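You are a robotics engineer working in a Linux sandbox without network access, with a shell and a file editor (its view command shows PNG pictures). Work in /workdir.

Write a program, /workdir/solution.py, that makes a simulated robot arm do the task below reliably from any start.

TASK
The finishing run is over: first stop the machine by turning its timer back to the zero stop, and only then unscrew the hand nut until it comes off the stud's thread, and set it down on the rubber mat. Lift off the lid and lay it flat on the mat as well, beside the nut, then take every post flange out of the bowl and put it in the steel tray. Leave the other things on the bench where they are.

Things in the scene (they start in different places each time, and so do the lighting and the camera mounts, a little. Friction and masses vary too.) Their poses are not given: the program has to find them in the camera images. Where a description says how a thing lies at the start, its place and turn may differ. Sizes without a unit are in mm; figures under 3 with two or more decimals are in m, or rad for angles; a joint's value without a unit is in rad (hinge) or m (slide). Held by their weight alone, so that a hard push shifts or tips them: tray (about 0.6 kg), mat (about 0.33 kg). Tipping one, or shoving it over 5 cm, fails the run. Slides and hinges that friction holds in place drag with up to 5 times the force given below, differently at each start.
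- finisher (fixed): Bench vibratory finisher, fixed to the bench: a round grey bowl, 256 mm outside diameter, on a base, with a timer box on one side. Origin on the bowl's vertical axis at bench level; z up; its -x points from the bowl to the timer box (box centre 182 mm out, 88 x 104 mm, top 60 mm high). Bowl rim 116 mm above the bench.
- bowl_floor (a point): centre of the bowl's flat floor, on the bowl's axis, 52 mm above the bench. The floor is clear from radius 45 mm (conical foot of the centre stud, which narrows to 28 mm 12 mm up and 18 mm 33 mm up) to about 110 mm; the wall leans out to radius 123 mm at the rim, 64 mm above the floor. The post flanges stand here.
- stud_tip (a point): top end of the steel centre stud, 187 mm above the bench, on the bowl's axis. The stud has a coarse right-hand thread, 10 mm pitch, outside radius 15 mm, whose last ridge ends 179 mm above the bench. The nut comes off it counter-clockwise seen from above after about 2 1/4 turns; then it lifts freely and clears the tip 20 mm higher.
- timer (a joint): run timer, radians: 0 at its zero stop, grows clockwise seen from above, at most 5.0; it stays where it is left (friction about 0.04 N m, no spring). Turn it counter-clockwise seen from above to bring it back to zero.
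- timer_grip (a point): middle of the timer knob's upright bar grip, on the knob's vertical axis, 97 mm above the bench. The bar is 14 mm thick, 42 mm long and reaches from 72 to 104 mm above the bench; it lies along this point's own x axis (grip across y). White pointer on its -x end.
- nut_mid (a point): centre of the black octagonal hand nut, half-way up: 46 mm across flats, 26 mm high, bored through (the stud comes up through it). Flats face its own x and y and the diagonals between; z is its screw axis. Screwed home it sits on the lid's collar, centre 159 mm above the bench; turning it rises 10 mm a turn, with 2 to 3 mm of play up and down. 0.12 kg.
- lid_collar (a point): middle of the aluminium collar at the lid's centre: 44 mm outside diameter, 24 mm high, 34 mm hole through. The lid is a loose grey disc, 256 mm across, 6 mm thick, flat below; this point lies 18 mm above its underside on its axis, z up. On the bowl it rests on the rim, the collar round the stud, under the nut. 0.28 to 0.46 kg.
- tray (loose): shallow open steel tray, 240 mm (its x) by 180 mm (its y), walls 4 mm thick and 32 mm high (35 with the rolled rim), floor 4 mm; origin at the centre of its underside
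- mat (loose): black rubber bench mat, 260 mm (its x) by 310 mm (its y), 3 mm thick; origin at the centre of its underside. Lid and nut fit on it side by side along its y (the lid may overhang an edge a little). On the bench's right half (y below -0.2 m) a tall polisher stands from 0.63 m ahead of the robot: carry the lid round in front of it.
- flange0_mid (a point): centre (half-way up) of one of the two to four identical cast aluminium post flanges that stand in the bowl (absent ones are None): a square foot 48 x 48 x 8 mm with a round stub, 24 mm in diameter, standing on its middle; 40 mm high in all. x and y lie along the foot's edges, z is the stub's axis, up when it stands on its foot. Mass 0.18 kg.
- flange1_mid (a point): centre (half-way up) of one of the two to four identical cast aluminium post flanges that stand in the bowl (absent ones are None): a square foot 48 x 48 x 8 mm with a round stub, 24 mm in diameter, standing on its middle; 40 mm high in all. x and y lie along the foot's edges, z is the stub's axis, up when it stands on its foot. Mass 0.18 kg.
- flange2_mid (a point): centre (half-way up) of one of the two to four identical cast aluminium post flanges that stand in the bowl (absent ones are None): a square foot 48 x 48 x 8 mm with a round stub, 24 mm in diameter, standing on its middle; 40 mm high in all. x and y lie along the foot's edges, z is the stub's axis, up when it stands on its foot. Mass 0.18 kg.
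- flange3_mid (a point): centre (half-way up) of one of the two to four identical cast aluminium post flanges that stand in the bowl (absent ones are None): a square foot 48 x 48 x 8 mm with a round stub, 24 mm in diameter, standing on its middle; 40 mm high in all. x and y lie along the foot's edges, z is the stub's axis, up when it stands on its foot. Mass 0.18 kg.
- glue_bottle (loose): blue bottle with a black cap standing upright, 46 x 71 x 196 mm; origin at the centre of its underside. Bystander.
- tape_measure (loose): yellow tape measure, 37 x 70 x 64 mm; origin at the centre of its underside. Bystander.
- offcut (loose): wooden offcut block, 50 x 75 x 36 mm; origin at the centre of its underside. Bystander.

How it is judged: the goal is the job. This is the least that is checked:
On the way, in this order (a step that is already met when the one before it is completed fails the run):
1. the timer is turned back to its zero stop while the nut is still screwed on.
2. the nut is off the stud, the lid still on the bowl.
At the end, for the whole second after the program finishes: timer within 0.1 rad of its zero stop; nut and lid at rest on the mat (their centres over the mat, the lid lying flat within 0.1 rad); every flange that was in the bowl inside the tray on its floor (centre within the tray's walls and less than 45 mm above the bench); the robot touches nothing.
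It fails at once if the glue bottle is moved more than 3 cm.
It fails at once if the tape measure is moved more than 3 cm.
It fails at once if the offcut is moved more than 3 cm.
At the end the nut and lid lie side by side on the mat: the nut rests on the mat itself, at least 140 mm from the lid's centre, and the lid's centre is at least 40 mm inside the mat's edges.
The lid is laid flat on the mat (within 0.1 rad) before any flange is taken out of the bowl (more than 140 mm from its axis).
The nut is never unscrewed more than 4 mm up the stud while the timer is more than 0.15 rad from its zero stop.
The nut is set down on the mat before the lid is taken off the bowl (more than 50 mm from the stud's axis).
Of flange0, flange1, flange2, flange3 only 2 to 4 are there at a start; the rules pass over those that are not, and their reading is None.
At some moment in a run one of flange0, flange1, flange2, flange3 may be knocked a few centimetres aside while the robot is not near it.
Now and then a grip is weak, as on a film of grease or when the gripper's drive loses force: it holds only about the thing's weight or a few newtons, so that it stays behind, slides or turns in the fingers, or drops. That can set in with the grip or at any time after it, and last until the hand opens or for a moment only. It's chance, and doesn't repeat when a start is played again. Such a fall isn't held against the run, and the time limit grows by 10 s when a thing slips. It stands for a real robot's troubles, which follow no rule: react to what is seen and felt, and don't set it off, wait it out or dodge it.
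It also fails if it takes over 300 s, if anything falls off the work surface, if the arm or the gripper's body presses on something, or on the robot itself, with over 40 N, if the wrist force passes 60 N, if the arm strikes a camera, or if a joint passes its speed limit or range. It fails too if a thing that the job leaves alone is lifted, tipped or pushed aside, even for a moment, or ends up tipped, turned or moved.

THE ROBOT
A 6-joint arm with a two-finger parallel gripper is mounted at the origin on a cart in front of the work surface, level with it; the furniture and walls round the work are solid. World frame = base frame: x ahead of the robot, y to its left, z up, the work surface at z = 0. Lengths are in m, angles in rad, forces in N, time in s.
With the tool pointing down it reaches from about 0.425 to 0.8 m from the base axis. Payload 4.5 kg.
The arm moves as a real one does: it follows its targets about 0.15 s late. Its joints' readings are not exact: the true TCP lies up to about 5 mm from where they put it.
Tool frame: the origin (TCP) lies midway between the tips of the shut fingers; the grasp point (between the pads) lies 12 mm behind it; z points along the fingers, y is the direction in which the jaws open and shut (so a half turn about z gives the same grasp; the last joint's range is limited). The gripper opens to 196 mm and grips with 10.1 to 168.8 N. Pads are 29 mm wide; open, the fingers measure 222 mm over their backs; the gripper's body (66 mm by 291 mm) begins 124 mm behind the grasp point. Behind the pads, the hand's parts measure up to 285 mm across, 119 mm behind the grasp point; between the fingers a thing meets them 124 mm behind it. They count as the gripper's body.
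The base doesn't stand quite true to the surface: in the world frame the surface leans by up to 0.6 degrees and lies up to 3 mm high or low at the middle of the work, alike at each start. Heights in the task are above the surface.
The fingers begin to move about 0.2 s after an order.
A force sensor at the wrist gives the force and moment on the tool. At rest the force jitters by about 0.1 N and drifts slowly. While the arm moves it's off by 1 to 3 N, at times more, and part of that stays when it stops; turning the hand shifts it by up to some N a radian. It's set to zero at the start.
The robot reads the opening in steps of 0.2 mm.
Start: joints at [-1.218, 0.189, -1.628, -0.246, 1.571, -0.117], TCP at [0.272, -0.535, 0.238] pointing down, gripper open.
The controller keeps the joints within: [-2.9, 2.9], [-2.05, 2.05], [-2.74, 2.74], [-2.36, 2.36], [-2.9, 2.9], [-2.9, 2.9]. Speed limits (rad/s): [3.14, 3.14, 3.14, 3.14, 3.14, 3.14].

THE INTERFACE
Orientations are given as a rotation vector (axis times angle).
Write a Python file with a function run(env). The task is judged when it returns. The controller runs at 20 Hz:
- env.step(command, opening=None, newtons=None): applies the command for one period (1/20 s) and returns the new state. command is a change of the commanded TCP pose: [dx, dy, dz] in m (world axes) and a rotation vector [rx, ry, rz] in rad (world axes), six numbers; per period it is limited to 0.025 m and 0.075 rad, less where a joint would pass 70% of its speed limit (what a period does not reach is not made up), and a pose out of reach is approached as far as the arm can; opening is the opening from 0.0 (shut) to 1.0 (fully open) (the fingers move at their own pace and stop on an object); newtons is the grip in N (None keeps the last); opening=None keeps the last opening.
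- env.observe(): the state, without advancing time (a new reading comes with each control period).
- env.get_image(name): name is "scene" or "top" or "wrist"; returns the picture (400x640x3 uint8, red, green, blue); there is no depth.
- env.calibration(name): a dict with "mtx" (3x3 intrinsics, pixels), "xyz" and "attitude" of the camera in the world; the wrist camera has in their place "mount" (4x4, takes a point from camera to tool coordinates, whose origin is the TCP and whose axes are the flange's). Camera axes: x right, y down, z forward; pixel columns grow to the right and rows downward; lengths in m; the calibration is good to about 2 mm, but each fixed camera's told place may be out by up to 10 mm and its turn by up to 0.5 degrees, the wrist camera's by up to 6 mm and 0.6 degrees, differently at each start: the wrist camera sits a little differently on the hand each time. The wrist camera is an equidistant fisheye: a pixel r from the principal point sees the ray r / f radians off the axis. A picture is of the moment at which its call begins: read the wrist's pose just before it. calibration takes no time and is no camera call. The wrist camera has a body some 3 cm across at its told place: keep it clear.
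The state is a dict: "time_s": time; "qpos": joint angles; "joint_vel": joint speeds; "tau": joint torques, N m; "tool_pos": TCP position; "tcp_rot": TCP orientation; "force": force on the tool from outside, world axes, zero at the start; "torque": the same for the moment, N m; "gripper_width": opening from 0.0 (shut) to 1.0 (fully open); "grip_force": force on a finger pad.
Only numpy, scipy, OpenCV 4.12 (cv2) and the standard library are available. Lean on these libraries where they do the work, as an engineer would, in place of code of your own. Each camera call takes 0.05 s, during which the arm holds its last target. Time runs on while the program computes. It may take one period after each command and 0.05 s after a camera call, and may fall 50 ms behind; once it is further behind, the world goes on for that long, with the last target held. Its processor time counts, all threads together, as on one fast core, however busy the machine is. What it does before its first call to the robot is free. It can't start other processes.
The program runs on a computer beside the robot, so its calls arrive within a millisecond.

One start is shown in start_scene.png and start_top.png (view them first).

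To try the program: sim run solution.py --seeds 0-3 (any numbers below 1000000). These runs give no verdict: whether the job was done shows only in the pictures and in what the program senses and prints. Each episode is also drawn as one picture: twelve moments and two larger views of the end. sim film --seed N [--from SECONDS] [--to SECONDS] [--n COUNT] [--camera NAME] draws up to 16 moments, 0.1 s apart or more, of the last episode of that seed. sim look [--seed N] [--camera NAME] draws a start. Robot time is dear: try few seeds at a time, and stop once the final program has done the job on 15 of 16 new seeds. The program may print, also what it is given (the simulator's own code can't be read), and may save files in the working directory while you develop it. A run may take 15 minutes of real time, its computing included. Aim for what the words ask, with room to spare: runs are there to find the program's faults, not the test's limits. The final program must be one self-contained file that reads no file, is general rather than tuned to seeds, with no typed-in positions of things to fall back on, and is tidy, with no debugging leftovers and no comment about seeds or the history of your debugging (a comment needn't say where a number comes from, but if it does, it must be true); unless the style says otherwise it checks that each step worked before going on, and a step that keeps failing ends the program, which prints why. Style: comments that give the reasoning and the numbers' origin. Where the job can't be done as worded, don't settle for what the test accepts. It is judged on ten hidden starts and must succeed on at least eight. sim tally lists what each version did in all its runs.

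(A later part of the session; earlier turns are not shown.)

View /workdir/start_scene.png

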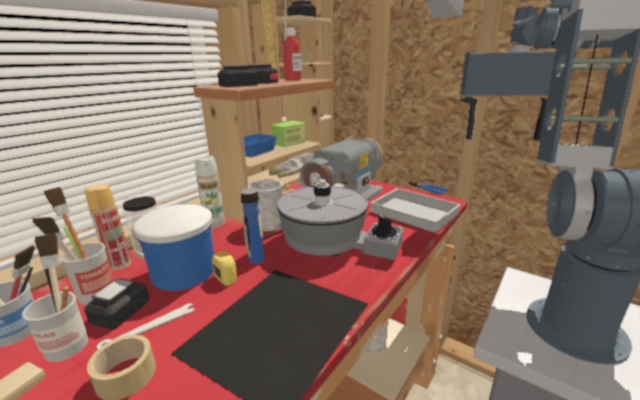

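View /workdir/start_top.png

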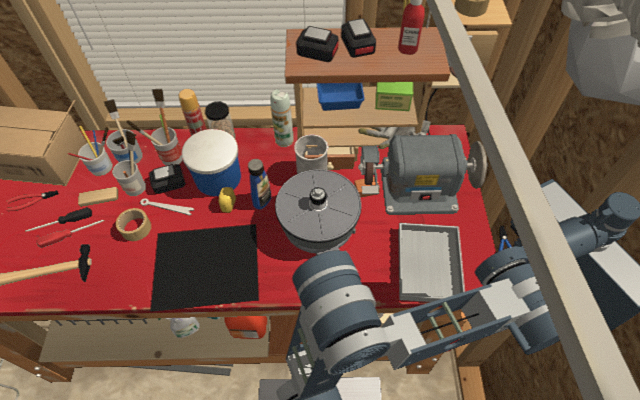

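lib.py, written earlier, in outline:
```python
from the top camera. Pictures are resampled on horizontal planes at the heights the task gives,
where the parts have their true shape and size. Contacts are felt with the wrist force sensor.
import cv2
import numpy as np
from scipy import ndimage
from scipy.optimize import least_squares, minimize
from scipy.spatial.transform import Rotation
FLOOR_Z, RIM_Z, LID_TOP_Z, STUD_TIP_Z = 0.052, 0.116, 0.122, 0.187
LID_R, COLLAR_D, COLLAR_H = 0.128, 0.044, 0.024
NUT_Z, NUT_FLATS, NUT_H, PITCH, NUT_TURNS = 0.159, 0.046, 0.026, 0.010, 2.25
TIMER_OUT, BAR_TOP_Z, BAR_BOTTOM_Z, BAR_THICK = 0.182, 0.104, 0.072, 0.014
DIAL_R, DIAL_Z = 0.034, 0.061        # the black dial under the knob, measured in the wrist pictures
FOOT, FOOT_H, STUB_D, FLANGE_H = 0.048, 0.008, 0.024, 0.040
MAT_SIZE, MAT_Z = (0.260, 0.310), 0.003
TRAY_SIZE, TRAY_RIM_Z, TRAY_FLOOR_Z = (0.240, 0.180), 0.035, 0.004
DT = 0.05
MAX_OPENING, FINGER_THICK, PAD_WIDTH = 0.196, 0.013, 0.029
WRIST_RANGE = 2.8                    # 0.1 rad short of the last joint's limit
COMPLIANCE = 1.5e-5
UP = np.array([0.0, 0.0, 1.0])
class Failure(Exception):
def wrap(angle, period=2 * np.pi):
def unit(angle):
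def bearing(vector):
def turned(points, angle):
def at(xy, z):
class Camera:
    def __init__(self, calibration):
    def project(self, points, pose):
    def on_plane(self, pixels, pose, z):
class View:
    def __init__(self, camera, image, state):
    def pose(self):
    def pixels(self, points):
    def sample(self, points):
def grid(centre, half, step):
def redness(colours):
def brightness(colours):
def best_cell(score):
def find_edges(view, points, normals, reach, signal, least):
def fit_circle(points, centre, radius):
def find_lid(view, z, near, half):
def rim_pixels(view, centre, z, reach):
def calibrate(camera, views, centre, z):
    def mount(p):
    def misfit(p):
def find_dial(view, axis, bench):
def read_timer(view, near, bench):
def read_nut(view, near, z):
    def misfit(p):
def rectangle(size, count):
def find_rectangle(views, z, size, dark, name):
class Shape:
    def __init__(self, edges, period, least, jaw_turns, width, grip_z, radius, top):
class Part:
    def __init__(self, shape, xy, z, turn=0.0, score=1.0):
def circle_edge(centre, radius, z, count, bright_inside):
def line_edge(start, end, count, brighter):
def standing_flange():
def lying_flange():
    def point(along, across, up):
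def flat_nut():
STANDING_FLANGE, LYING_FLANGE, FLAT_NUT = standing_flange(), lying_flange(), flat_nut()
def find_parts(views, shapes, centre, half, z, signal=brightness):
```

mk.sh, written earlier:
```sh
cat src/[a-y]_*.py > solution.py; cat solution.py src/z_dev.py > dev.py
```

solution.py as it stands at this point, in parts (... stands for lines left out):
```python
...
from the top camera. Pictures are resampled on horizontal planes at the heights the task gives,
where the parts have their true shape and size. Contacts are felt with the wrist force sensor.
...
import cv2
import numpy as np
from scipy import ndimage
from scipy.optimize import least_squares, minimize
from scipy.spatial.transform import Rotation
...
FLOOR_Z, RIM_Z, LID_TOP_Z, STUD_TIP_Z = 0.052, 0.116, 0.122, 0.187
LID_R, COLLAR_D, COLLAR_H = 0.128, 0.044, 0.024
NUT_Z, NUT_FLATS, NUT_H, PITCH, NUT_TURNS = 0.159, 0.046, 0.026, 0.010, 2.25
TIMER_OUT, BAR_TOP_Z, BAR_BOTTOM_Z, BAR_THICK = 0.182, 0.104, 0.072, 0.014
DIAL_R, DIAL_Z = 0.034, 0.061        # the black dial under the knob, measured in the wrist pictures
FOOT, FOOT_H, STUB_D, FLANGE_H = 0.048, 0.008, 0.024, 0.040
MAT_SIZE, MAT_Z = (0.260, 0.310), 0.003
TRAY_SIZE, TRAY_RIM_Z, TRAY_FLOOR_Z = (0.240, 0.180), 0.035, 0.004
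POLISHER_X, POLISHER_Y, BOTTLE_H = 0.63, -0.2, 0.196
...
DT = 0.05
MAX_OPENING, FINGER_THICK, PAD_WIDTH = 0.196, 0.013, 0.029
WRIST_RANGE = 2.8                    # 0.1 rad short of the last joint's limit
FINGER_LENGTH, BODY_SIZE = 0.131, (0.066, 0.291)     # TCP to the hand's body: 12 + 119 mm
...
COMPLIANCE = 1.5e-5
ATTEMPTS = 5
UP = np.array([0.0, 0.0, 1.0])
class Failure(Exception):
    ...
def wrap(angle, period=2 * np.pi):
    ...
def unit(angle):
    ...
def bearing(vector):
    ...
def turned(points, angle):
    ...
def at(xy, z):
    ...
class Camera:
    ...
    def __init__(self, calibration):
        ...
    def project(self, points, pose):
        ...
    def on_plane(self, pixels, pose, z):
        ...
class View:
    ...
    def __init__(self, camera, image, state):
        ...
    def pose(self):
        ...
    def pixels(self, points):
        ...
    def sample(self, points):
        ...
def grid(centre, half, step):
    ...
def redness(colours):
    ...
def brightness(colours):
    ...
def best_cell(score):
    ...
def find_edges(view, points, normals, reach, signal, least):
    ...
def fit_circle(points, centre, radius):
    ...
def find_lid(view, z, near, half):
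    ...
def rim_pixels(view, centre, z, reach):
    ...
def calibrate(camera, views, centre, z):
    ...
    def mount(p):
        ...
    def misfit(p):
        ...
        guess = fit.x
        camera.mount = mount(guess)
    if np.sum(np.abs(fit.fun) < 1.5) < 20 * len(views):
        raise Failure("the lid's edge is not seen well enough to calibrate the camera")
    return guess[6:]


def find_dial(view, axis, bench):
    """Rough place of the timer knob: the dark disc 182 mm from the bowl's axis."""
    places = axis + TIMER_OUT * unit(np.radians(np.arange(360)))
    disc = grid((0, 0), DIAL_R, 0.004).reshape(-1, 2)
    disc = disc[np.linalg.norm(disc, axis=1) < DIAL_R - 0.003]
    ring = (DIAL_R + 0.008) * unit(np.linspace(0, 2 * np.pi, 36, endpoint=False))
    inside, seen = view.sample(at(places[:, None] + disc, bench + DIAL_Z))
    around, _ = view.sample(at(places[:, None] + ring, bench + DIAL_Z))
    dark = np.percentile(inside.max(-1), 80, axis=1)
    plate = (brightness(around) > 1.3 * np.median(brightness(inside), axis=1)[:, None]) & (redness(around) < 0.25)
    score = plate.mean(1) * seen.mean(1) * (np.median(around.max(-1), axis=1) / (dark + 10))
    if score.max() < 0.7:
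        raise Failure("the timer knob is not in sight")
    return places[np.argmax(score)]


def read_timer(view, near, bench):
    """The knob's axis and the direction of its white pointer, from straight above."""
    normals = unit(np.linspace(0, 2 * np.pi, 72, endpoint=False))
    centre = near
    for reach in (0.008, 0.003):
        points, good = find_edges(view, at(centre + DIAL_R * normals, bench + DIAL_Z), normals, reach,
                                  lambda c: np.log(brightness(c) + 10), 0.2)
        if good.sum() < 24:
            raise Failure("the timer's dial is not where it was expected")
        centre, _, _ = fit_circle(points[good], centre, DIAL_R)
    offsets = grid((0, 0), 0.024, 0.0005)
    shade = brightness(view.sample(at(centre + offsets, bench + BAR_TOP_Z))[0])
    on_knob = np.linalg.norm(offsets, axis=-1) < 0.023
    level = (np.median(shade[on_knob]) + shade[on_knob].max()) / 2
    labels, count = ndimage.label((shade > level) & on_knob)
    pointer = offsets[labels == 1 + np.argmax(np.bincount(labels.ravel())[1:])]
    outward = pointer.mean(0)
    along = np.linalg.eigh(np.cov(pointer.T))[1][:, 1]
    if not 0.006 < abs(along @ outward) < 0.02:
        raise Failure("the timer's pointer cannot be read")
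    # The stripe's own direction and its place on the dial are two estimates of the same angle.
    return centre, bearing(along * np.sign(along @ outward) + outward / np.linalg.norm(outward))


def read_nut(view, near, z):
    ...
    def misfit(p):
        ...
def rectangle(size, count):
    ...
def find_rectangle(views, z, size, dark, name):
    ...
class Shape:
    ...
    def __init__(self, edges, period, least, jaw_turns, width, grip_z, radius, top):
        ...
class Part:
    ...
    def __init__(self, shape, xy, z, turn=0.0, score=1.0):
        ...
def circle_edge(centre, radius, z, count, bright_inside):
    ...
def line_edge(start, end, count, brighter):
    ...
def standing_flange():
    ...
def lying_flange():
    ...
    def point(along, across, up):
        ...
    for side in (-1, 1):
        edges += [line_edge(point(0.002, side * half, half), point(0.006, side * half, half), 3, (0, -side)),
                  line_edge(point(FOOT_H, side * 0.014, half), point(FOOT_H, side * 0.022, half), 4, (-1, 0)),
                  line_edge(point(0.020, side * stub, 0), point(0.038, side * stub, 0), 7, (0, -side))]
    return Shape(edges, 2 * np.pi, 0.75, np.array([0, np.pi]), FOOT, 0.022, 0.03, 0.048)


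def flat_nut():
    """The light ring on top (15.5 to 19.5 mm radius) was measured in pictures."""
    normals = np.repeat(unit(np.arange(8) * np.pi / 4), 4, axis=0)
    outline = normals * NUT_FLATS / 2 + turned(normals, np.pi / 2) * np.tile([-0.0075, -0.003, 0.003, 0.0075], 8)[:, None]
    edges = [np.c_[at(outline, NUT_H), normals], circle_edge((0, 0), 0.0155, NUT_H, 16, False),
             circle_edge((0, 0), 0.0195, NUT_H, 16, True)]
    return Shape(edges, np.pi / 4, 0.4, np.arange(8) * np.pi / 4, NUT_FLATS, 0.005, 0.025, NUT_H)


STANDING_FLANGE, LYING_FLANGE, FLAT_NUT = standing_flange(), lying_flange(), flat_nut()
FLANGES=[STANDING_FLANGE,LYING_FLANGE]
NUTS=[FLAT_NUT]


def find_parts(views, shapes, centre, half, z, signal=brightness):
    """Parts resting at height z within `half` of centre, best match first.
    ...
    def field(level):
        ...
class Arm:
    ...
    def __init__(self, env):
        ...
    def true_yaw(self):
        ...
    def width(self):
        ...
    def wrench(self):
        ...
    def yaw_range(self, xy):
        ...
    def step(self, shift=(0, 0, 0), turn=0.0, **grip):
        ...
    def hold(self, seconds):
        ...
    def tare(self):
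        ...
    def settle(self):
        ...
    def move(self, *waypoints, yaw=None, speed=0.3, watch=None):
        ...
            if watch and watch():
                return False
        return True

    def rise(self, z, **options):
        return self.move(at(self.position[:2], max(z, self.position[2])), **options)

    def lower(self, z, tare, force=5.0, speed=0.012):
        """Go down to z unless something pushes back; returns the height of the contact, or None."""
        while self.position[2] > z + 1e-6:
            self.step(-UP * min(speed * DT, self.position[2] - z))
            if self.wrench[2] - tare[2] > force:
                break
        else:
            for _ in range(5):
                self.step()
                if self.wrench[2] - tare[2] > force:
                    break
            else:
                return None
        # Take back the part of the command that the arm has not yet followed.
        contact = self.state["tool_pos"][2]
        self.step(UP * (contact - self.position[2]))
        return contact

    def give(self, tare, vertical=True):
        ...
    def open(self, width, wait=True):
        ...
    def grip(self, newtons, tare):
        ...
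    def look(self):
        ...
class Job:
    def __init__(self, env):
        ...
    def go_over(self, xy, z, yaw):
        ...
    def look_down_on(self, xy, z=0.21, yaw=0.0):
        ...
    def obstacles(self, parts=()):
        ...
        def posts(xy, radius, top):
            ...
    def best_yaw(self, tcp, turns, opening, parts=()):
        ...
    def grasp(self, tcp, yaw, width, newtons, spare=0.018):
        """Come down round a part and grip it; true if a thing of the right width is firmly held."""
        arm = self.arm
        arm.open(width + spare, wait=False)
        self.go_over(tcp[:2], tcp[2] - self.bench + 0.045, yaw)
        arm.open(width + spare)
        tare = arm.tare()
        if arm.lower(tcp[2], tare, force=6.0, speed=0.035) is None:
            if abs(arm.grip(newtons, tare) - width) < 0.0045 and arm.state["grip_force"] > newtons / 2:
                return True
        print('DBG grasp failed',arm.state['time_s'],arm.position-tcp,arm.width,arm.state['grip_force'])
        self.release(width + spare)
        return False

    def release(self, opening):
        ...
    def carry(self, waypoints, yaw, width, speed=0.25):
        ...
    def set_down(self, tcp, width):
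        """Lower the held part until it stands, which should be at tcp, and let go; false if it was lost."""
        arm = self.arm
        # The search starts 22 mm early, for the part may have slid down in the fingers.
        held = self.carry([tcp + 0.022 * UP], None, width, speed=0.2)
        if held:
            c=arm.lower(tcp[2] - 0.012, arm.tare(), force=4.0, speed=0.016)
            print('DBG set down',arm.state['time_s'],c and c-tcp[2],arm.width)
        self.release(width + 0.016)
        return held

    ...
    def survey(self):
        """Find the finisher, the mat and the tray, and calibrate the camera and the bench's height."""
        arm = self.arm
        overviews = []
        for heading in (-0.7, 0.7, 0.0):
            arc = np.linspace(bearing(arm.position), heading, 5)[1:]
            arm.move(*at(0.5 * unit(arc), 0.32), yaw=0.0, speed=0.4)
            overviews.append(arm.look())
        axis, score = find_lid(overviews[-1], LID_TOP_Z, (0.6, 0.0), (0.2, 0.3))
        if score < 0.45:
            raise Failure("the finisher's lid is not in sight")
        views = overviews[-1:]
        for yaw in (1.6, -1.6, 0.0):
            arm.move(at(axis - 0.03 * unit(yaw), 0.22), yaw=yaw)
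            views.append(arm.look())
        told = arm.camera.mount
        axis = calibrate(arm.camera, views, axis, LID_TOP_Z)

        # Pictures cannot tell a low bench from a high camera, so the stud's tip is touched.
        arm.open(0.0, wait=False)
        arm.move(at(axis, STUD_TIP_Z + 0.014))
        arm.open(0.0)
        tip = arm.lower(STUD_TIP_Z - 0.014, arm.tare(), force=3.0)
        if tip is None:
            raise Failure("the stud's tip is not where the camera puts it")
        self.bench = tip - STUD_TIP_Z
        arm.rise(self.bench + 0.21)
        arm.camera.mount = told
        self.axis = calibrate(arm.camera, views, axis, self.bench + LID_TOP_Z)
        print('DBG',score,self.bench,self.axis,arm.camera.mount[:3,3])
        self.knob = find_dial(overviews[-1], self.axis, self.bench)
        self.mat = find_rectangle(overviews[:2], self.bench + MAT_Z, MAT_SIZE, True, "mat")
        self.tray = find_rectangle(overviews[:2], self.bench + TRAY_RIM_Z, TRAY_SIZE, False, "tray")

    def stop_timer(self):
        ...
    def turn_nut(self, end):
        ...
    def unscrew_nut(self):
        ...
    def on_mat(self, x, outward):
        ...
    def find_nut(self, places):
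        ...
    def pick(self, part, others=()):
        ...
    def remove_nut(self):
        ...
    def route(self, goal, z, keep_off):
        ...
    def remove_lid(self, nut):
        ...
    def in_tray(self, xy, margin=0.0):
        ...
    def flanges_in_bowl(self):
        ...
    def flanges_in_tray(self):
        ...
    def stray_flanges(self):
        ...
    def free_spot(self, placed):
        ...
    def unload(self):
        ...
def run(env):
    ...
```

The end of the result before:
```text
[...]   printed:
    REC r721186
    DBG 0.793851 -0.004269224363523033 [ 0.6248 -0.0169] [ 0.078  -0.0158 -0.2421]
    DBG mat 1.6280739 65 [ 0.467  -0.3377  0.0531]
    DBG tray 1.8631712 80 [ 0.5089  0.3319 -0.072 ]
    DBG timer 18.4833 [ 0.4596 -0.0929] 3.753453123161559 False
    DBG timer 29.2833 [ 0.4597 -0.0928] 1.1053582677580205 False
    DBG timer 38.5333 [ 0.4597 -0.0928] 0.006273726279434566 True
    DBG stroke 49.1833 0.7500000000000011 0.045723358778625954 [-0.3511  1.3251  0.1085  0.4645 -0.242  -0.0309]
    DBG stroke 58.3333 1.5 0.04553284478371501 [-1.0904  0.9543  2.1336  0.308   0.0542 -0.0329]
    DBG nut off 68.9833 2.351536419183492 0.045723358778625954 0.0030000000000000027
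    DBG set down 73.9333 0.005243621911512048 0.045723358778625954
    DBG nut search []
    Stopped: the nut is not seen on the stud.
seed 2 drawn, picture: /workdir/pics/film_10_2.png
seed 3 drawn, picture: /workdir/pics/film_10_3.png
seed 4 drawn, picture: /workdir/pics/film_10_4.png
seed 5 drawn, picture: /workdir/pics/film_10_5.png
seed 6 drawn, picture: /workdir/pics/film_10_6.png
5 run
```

```bash
cd /workdir; cat src/[abc]_*.py > lib.py; cat > pk.py <<'E'
import pickle,numpy as np,sys
np.set_printoptions(precision=2,suppress=True,linewidth=200)
for f in sys.argv[1:]:
  cal,shots,log,_=pickle.load(open(f'd/{f}.pk','rb'))
  F=np.array([np.linalg.norm(l[3]['force']) for l in log]);i=0;print(f)
  while i<len(F):
    if F[i]>13:
      j=i+np.argmax(F[i:i+20]);s=log[j][3];print('  t=%.2f'%s['time_s'],s['force'],s['tool_pos']*1e3,'w %.1f'%(s['gripper_width']*196),log[j][0][[0,1,2,5]]*1e3);i+=20
    i+=1
E
python3 pk.py r478168 r960601 r952817 r652242 r721186
cat > ld.py <<'E'
from lib import *
import pickle,time
np.set_printoptions(precision=4,suppress=True,linewidth=200)
def load(f,b=-.0044):
    cal,shots,log,_=pickle.load(open(f'd/{f}.pk','rb'));cam=Camera(cal['wrist'])
    V=[View(cam,im,s) for s,im in shots]
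    c=calibrate(cam,V[2:6],find_lid(V[2],.122,(.6,0),(.2,.3))[0],.122+b)
    return V,c,b
def o(v,c,h,z,st): return np.clip(v.sample(at(grid(c,h,st),z))[0][::-1,::-1,::-1],0,255).astype('u1').copy()
def tile(L,n,name='m.png'):
    L=L+[L[0]*0]*(-len(L)%n); cv2.imwrite(name,np.vstack([np.hstack(L[i:i+n]) for i in range(0,len(L),n)]))
E
cat > t5.py <<'E'
from ld import *
L=[];T=[]
FLAT_NUT.least=.1
for f,i in (('r478168',10),('r960601',9),('r952817',9),('r652242',10),('r721186',10)):
    V,c,b=load(f);v=V[i];p=v.pose[:2,3]+(.02,0)
    P=find_parts([v],[FLAT_NUT],p,.1,b+.003,lambda c:c[...,0]);print([(q.xy-p,q.score) for q in P[:2]])
    L.append(o(v,p,.04,b+.029,.0003))
    v=V[i-2];k=v.pose[:2,3];T.append(o(v,k,.04,b+.104,.0003)); k,a=read_timer(v,k,b); print(wrap(bearing(k-c)-a),np.linalg.norm(k-c))
tile(L+T,5)
E
python3 t5.py
```

View /workdir/m.png

```text
r478168
  t=15.60 [-14.88   1.34  16.97] [614.91  17.68 182.45] w 0.4 [0.   0.   1.92 0.  ]
  t=74.65 [-19.11  -6.93  34.1 ] [460.26 215.6    2.11] w 45.7 [0. 0. 0. 0.]
  t=84.10 [-20.52   2.53  20.55] [614.08  16.6  159.47] w 27.2 [-0.26  0.    0.    0.  ]
  t=93.10 [-20.17   1.72  20.41] [613.98  16.49 159.49] w 27.2 [-0.25  0.    0.    0.  ]
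  t=110.90 [-21.46   2.23  20.82] [613.92  16.45 159.43] w 27.2 [-0.27  0.    0.    0.  ]
  t=120.25 [-13.49   2.95  15.72] [613.24  17.47 159.5 ] w 27.2 [-0.16  0.    0.    0.  ]
r960601
  t=15.60 [-21.92   2.48  23.53] [600.41 -19.53 182.82] w 0.4 [0.   0.   1.92 0.  ]
  t=65.20 [-13.34  -4.88  27.61] [421.05 212.61   1.59] w 45.7 [0.   0.   2.58 0.  ]
r952817
  t=15.60 [-15.75   1.43  18.41] [626.15  -0.64 182.51] w 0.4 [0.   0.   1.92 0.  ]
  t=64.41 [-17.19  -3.69  32.3 ] [477.47 163.56   2.68] w 45.7 [0. 0. 0. 0.]
r652242
  t=15.70 [-22.97   0.36  24.9 ] [622.11  20.22 182.31] w 0.4 [0.   0.   1.92 0.  ]
  t=73.85 [-15.29  11.74  32.08] [ 417.32 -205.47    6.39] w 45.7 [0.   0.   2.52 0.  ]
r721186
  t=15.60 [-18.85   1.69  20.11] [625.   -17.   182.64] w 0.4 [0.   0.   1.92 0.  ]
  t=73.93 [-13.03  10.93  28.18] [ 411.35 -225.72    6.63] w 45.7 [0.   0.   2.44 0.  ]
[(array([-0.054, -0.015]), np.float32(0.272993)), (array([ 0.006 , -0.0165]), np.float32(0.2594577))]
0.05208677347276858 0.18177305052503037
[(array([-0.063 ,  0.0225]), np.float32(0.3334592)), (array([-0.0525,  0.0915]), np.float32(0.2842227))]
0.007646122346842699 0.18173858755779582
[(array([-0.0015,  0.    ]), np.float32(0.37986478)), (array([ 0.0165, -0.072 ]), np.float32(0.3243021))]
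0.03431212200222422 0.1816785939859196
[(array([-0.0525,  0.018 ]), np.float32(0.30255428)), (array([0.    , 0.0015]), np.float32(0.25898483))]
0.019392054962163563 0.1816290583878448
[(array([0.    , 0.0015]), np.float32(0.297339)), (array([0.0285, 0.1005]), np.float32(0.23755725))]
0.006262895888973663 0.18167576866301388
```

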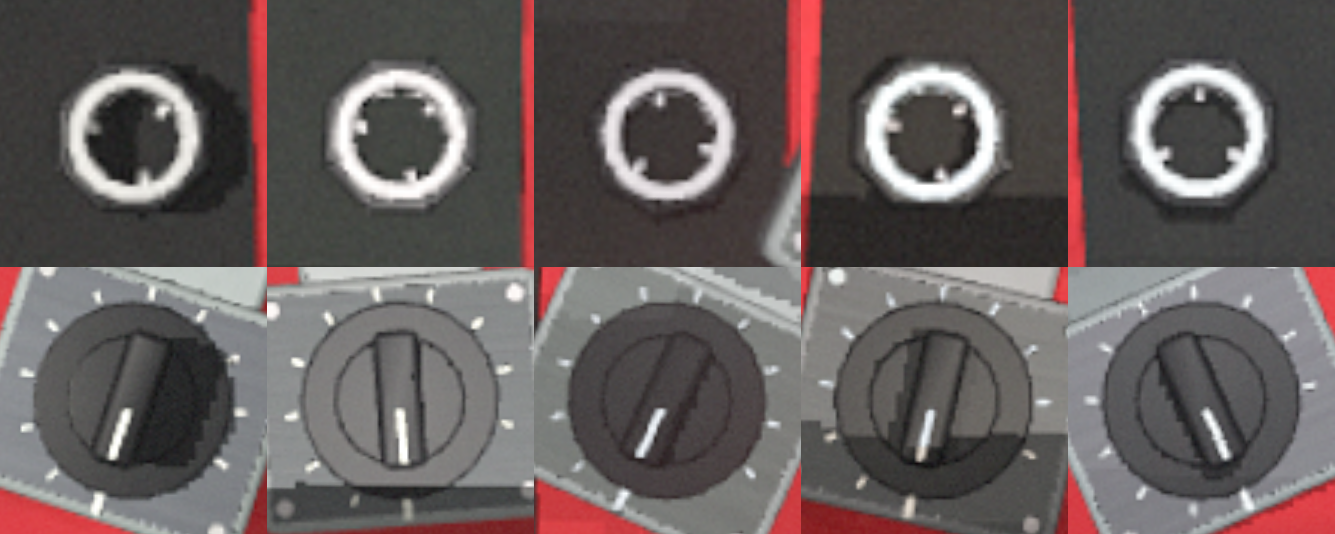

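```bash
cd /workdir; python3 - <<'E'
import re
s=open('src/c_parts.py').read()
a=s.index('def flat_nut');b=s.index('STANDING_FLANGE, LYING')
s=s[:a]+'''def flat_nut():
    """Only its light ring (15.5 to 19.5 mm radius in pictures) shows on the mat; the pads square it up."""
    edges = [circle_edge((0, 0), 0.015, NUT_H, 24, False), circle_edge((0, 0), 0.020, NUT_H, 24, True)]
    return Shape(edges, 0.1, 0.7, np.radians(np.arange(0, 360, 10)), NUT_FLATS, 0.005, 0.025, NUT_H)


'''+s[b:]
open('src/c_parts.py','w').write(s)
s=open('src/d_arm.py').read()
s=s.replace('''def lower(self, z, tare, force=5.0, speed=0.012):
        """Go down to z unless something pushes back; returns the height of the contact, or None."""''','''def lower(self, z, tare, force, speed):
        """Go down to z unless something pushes back; returns the height of the contact, or None.

        Stopping takes two periods, so a rigid contact peaks at about 2.5 N per mm/s (measured).
        """''')
s=s.replace('''        # Take back the part of the command that the arm has not yet followed.
        contact = self.state["tool_pos"][2]
        self.step(UP * (contact - self.position[2]))
''','''        # Take back the part of the command that the arm has not yet followed. Overdoing it for
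        # one period turns the arm round sooner.
        contact = self.state["tool_pos"][2]
        self.step(UP * (contact + 0.002 - self.position[2]))
        self.step(UP * -0.0018)
''')
open('src/d_arm.py','w').write(s)
s=open('src/e_job.py').read()
s=s.replace("tcp[2] - self.bench + 0.045","tcp[2] - self.bench + 0.03").replace("force=6.0, speed=0.035","force=5.0, speed=0.016").replace("force=4.0, speed=0.016","force=3.5, speed=0.009").replace("arm.tare(), force=3.0)","arm.tare(), force=3.0, speed=0.008)")
s=s.replace("find_dial(overviews[-1],","find_dial(views,")
open('src/e_job.py','w').write(s)
s=open('src/b_vision.py').read()
a=s.index('def find_dial');b=s.index('def read_timer')
s=s[:a]+'''def find_dial(views, axis, bench):
    """Rough place of the timer knob: the dark disc on a grey plate, 182 mm from the bowl's axis.

    Glare can wash the dial out in one view, so the evidence of several is pooled.
    """
    places = axis + TIMER_OUT * unit(np.radians(np.arange(360)))
    circle = unit(np.linspace(0, 2 * np.pi, 48, endpoint=False))
    total, count = 0, 0
    for view in views:
        (inside, _), (around, seen) = (view.sample(at(places[:, None] + radius * circle, bench + DIAL_Z))
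                                       for radius in (DIAL_R - 0.003, DIAL_R + 0.003))
        contrast = np.clip(np.log((brightness(around) + 10) / (brightness(inside) + 10)) / 0.3, -1, 1)
        grey = (redness(around) < 0.3) & (redness(inside) < 0.4)
        total, count = total + np.sum(contrast * grey * seen, 1), count + seen.sum(1)
    score = total / np.maximum(count, len(circle))
    print('DBG dial',score.max(),np.max(np.roll(score,-np.argmax(score))[12:-12]))
    if score.max() < 0.3:
        raise Failure("the timer knob is not in sight")
    return places[np.argmax(score)]


'''+s[b:]
open('src/b_vision.py','w').write(s)
E
cat src/[abc]_*.py > lib.py; cat > t5.py <<'E'
from ld import *
L=[];T=[]
FLAT_NUT.least=.1
for f,i in (('r478168',10),('r960601',9),('r952817',9),('r652242',10),('r721186',10)):
    V,c,b=load(f);v=V[i];p=v.pose[:2,3]+(.02,0)
    print(find_dial(V[2:6],c,b))
    P=find_parts([v],[FLAT_NUT],p,.13,b+.003,lambda c:c[...,0]);print([(q.xy-p,q.score) for q in P[:2]])
    v=V[i-2];k=v.pose[:2,3];k,a=read_timer(v,k,b);im=o(v,k,.04,b+.104,.00015); 
    for ang,col in ((a,(0,255,0)),(bearing(k-c),(0,0,255))):
      for r in (0,.005,.025,.03): cv2.circle(im,tuple(int(x) for x in (267-r*unit(ang)[::-1]/.00015)),2,col,-1)
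    T.append(im)
tile(T,3)
E
python3 t5.py
cat > src/x.py <<'E'
def run(env):
    job=Job(env);arm=job.arm
    job.survey()
    gz=job.unscrew_nut()
    spot = job.on_mat(-0.05, 0.04 - MAT_SIZE[1] / 2)
    d=unit(bearing(job.tray[0]-job.axis)-np.sign(job.tray[0][1])*.25)
    arm.move(at(job.axis+.06*d,arm.position[2]),at(job.axis+.134*d,.15),yaw=0.); arm.settle(); arm.open(.07); arm.hold(1)
    job.look_down_on(job.axis+.2*d); job.look_down_on(job.axis+.25*d)
    job.remove_lid(None)
    for r in (.05,.108,.122,.135):
        arm.open(.06,False)
        F=job.flanges_in_bowl()
        F=[f for f in F if f.shape is STANDING_FLANGE]
        if not F: break
        if job.pick(F[0],F[1:]):
            if r<.11: dd=unit(bearing(F[0].xy-job.axis)); arm.move(at(F[0].xy,.16),at(job.axis+r*dd,.16))
            else: arm.move(*job.route(job.axis+r*d,.163,.075))
            arm.settle(); arm.open(.06); arm.hold(.5)
            job.look_down_on(job.axis+.15*d)
    job.flanges_in_bowl();job.flanges_in_tray()
E
mv src/x.py x1.py; sh mk.sh; cat solution.py x1.py src/z_dev.py > dev1.py; sim run dev1.py --seeds 1
```

View /workdir/m.png

```text
DBG dial 0.943440673828125 0.3015492602092464
[0.4416 0.074 ]
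[(array([0., 0.]), np.float32(0.98551935)), (array([-0.0975, -0.075 ]), np.float32(0.29713562))]
DBG dial 0.8486176684386748 0.1977062609371723
[ 0.4189 -0.0353]
[(array([0., 0.]), np.float32(0.98793095)), (array([-0.0555, -0.057 ]), np.float32(0.21896812))]
DBG dial 0.9570092095269097 0.24928389923482003
[0.4597 0.0735]
[(array([-0.0015,  0.    ]), np.float32(0.9836098)), (array([-0.015, -0.123]), np.float32(0.3031958))]
DBG dial 0.9115785360336304 0.1735591306919005
[0.4446 0.0612]
[(array([0.    , 0.0015]), np.float32(0.9826283)), (array([-0.0825,  0.1035]), np.float32(0.2485621))]
DBG dial 0.9568932209539851 0.2504181831505648
[ 0.4585 -0.0909]
[(array([0., 0.]), np.float32(0.9795104)), (array([0.0465, 0.1005]), np.float32(0.3524757))]
seed 1: ran (113.57 s, 0.47 s of it while the program computed)
  peaks (forces smoothed over 0.04 s; joint_speed as a share of its limit): {'wrist_N': 13.8, 'joint_speed': 0.46}
  printed:
    REC r177048
    DBG 0.75060207 -0.004587996471212691 [0.6131 0.0302] [ 0.0813 -0.0093 -0.2456]
    DBG dial 0.9549673171270461 0.18827049776634075
    DBG mat 1.9970583 80 [ 0.5073  0.345  -0.0065]
    DBG tray 1.678035 60 [ 0.4688 -0.3431 -0.0603]
    DBG stroke 27.8333 0.7500000000000012 0.045723358778625954 [0.1099 2.2878 1.7508 0.1397 0.0264 0.022 ]
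    DBG stroke 37.0333 1.5000000000000002 0.045723358778625954 [-0.8089  2.0214  1.4419  0.1587  0.1541  0.0231]
    DBG nut off 47.7333 2.3441794034784116 0.045723358778625954 0.0030000000000000027
    DBG set down 68.4833 -0.0024738803380602806 0.04305616284987277
    DBG lid [0. 0.] 0.69603765
    DBG pick 73.1333 [0.6386 0.1022] 0.04741200352878731 0.93947357 1.2653637076958897 0.00899999999999998
    DBG pick 84.1333 [0.5411 0.0572] 0.04741200352878731 0.9216239 -0.17453292519943275 0.012235511628217788
    DBG pick 93.9333 [0.6431 0.0917] 0.04741200352878731 0.8893137 0.8290313946973069 0.013986321760551965
    DBG pick 105.0333 [ 0.5501 -0.0133] 0.04741200352878731 0.86676127 0.5235987755982987 0.00899999999999998
    DBG grasp failed 107.8833 [0.     0.     0.0257] 0.04191307888040712 3.619024602594436
seed 1 drawn, picture: /workdir/pics/film_11_1.png
1 run
```

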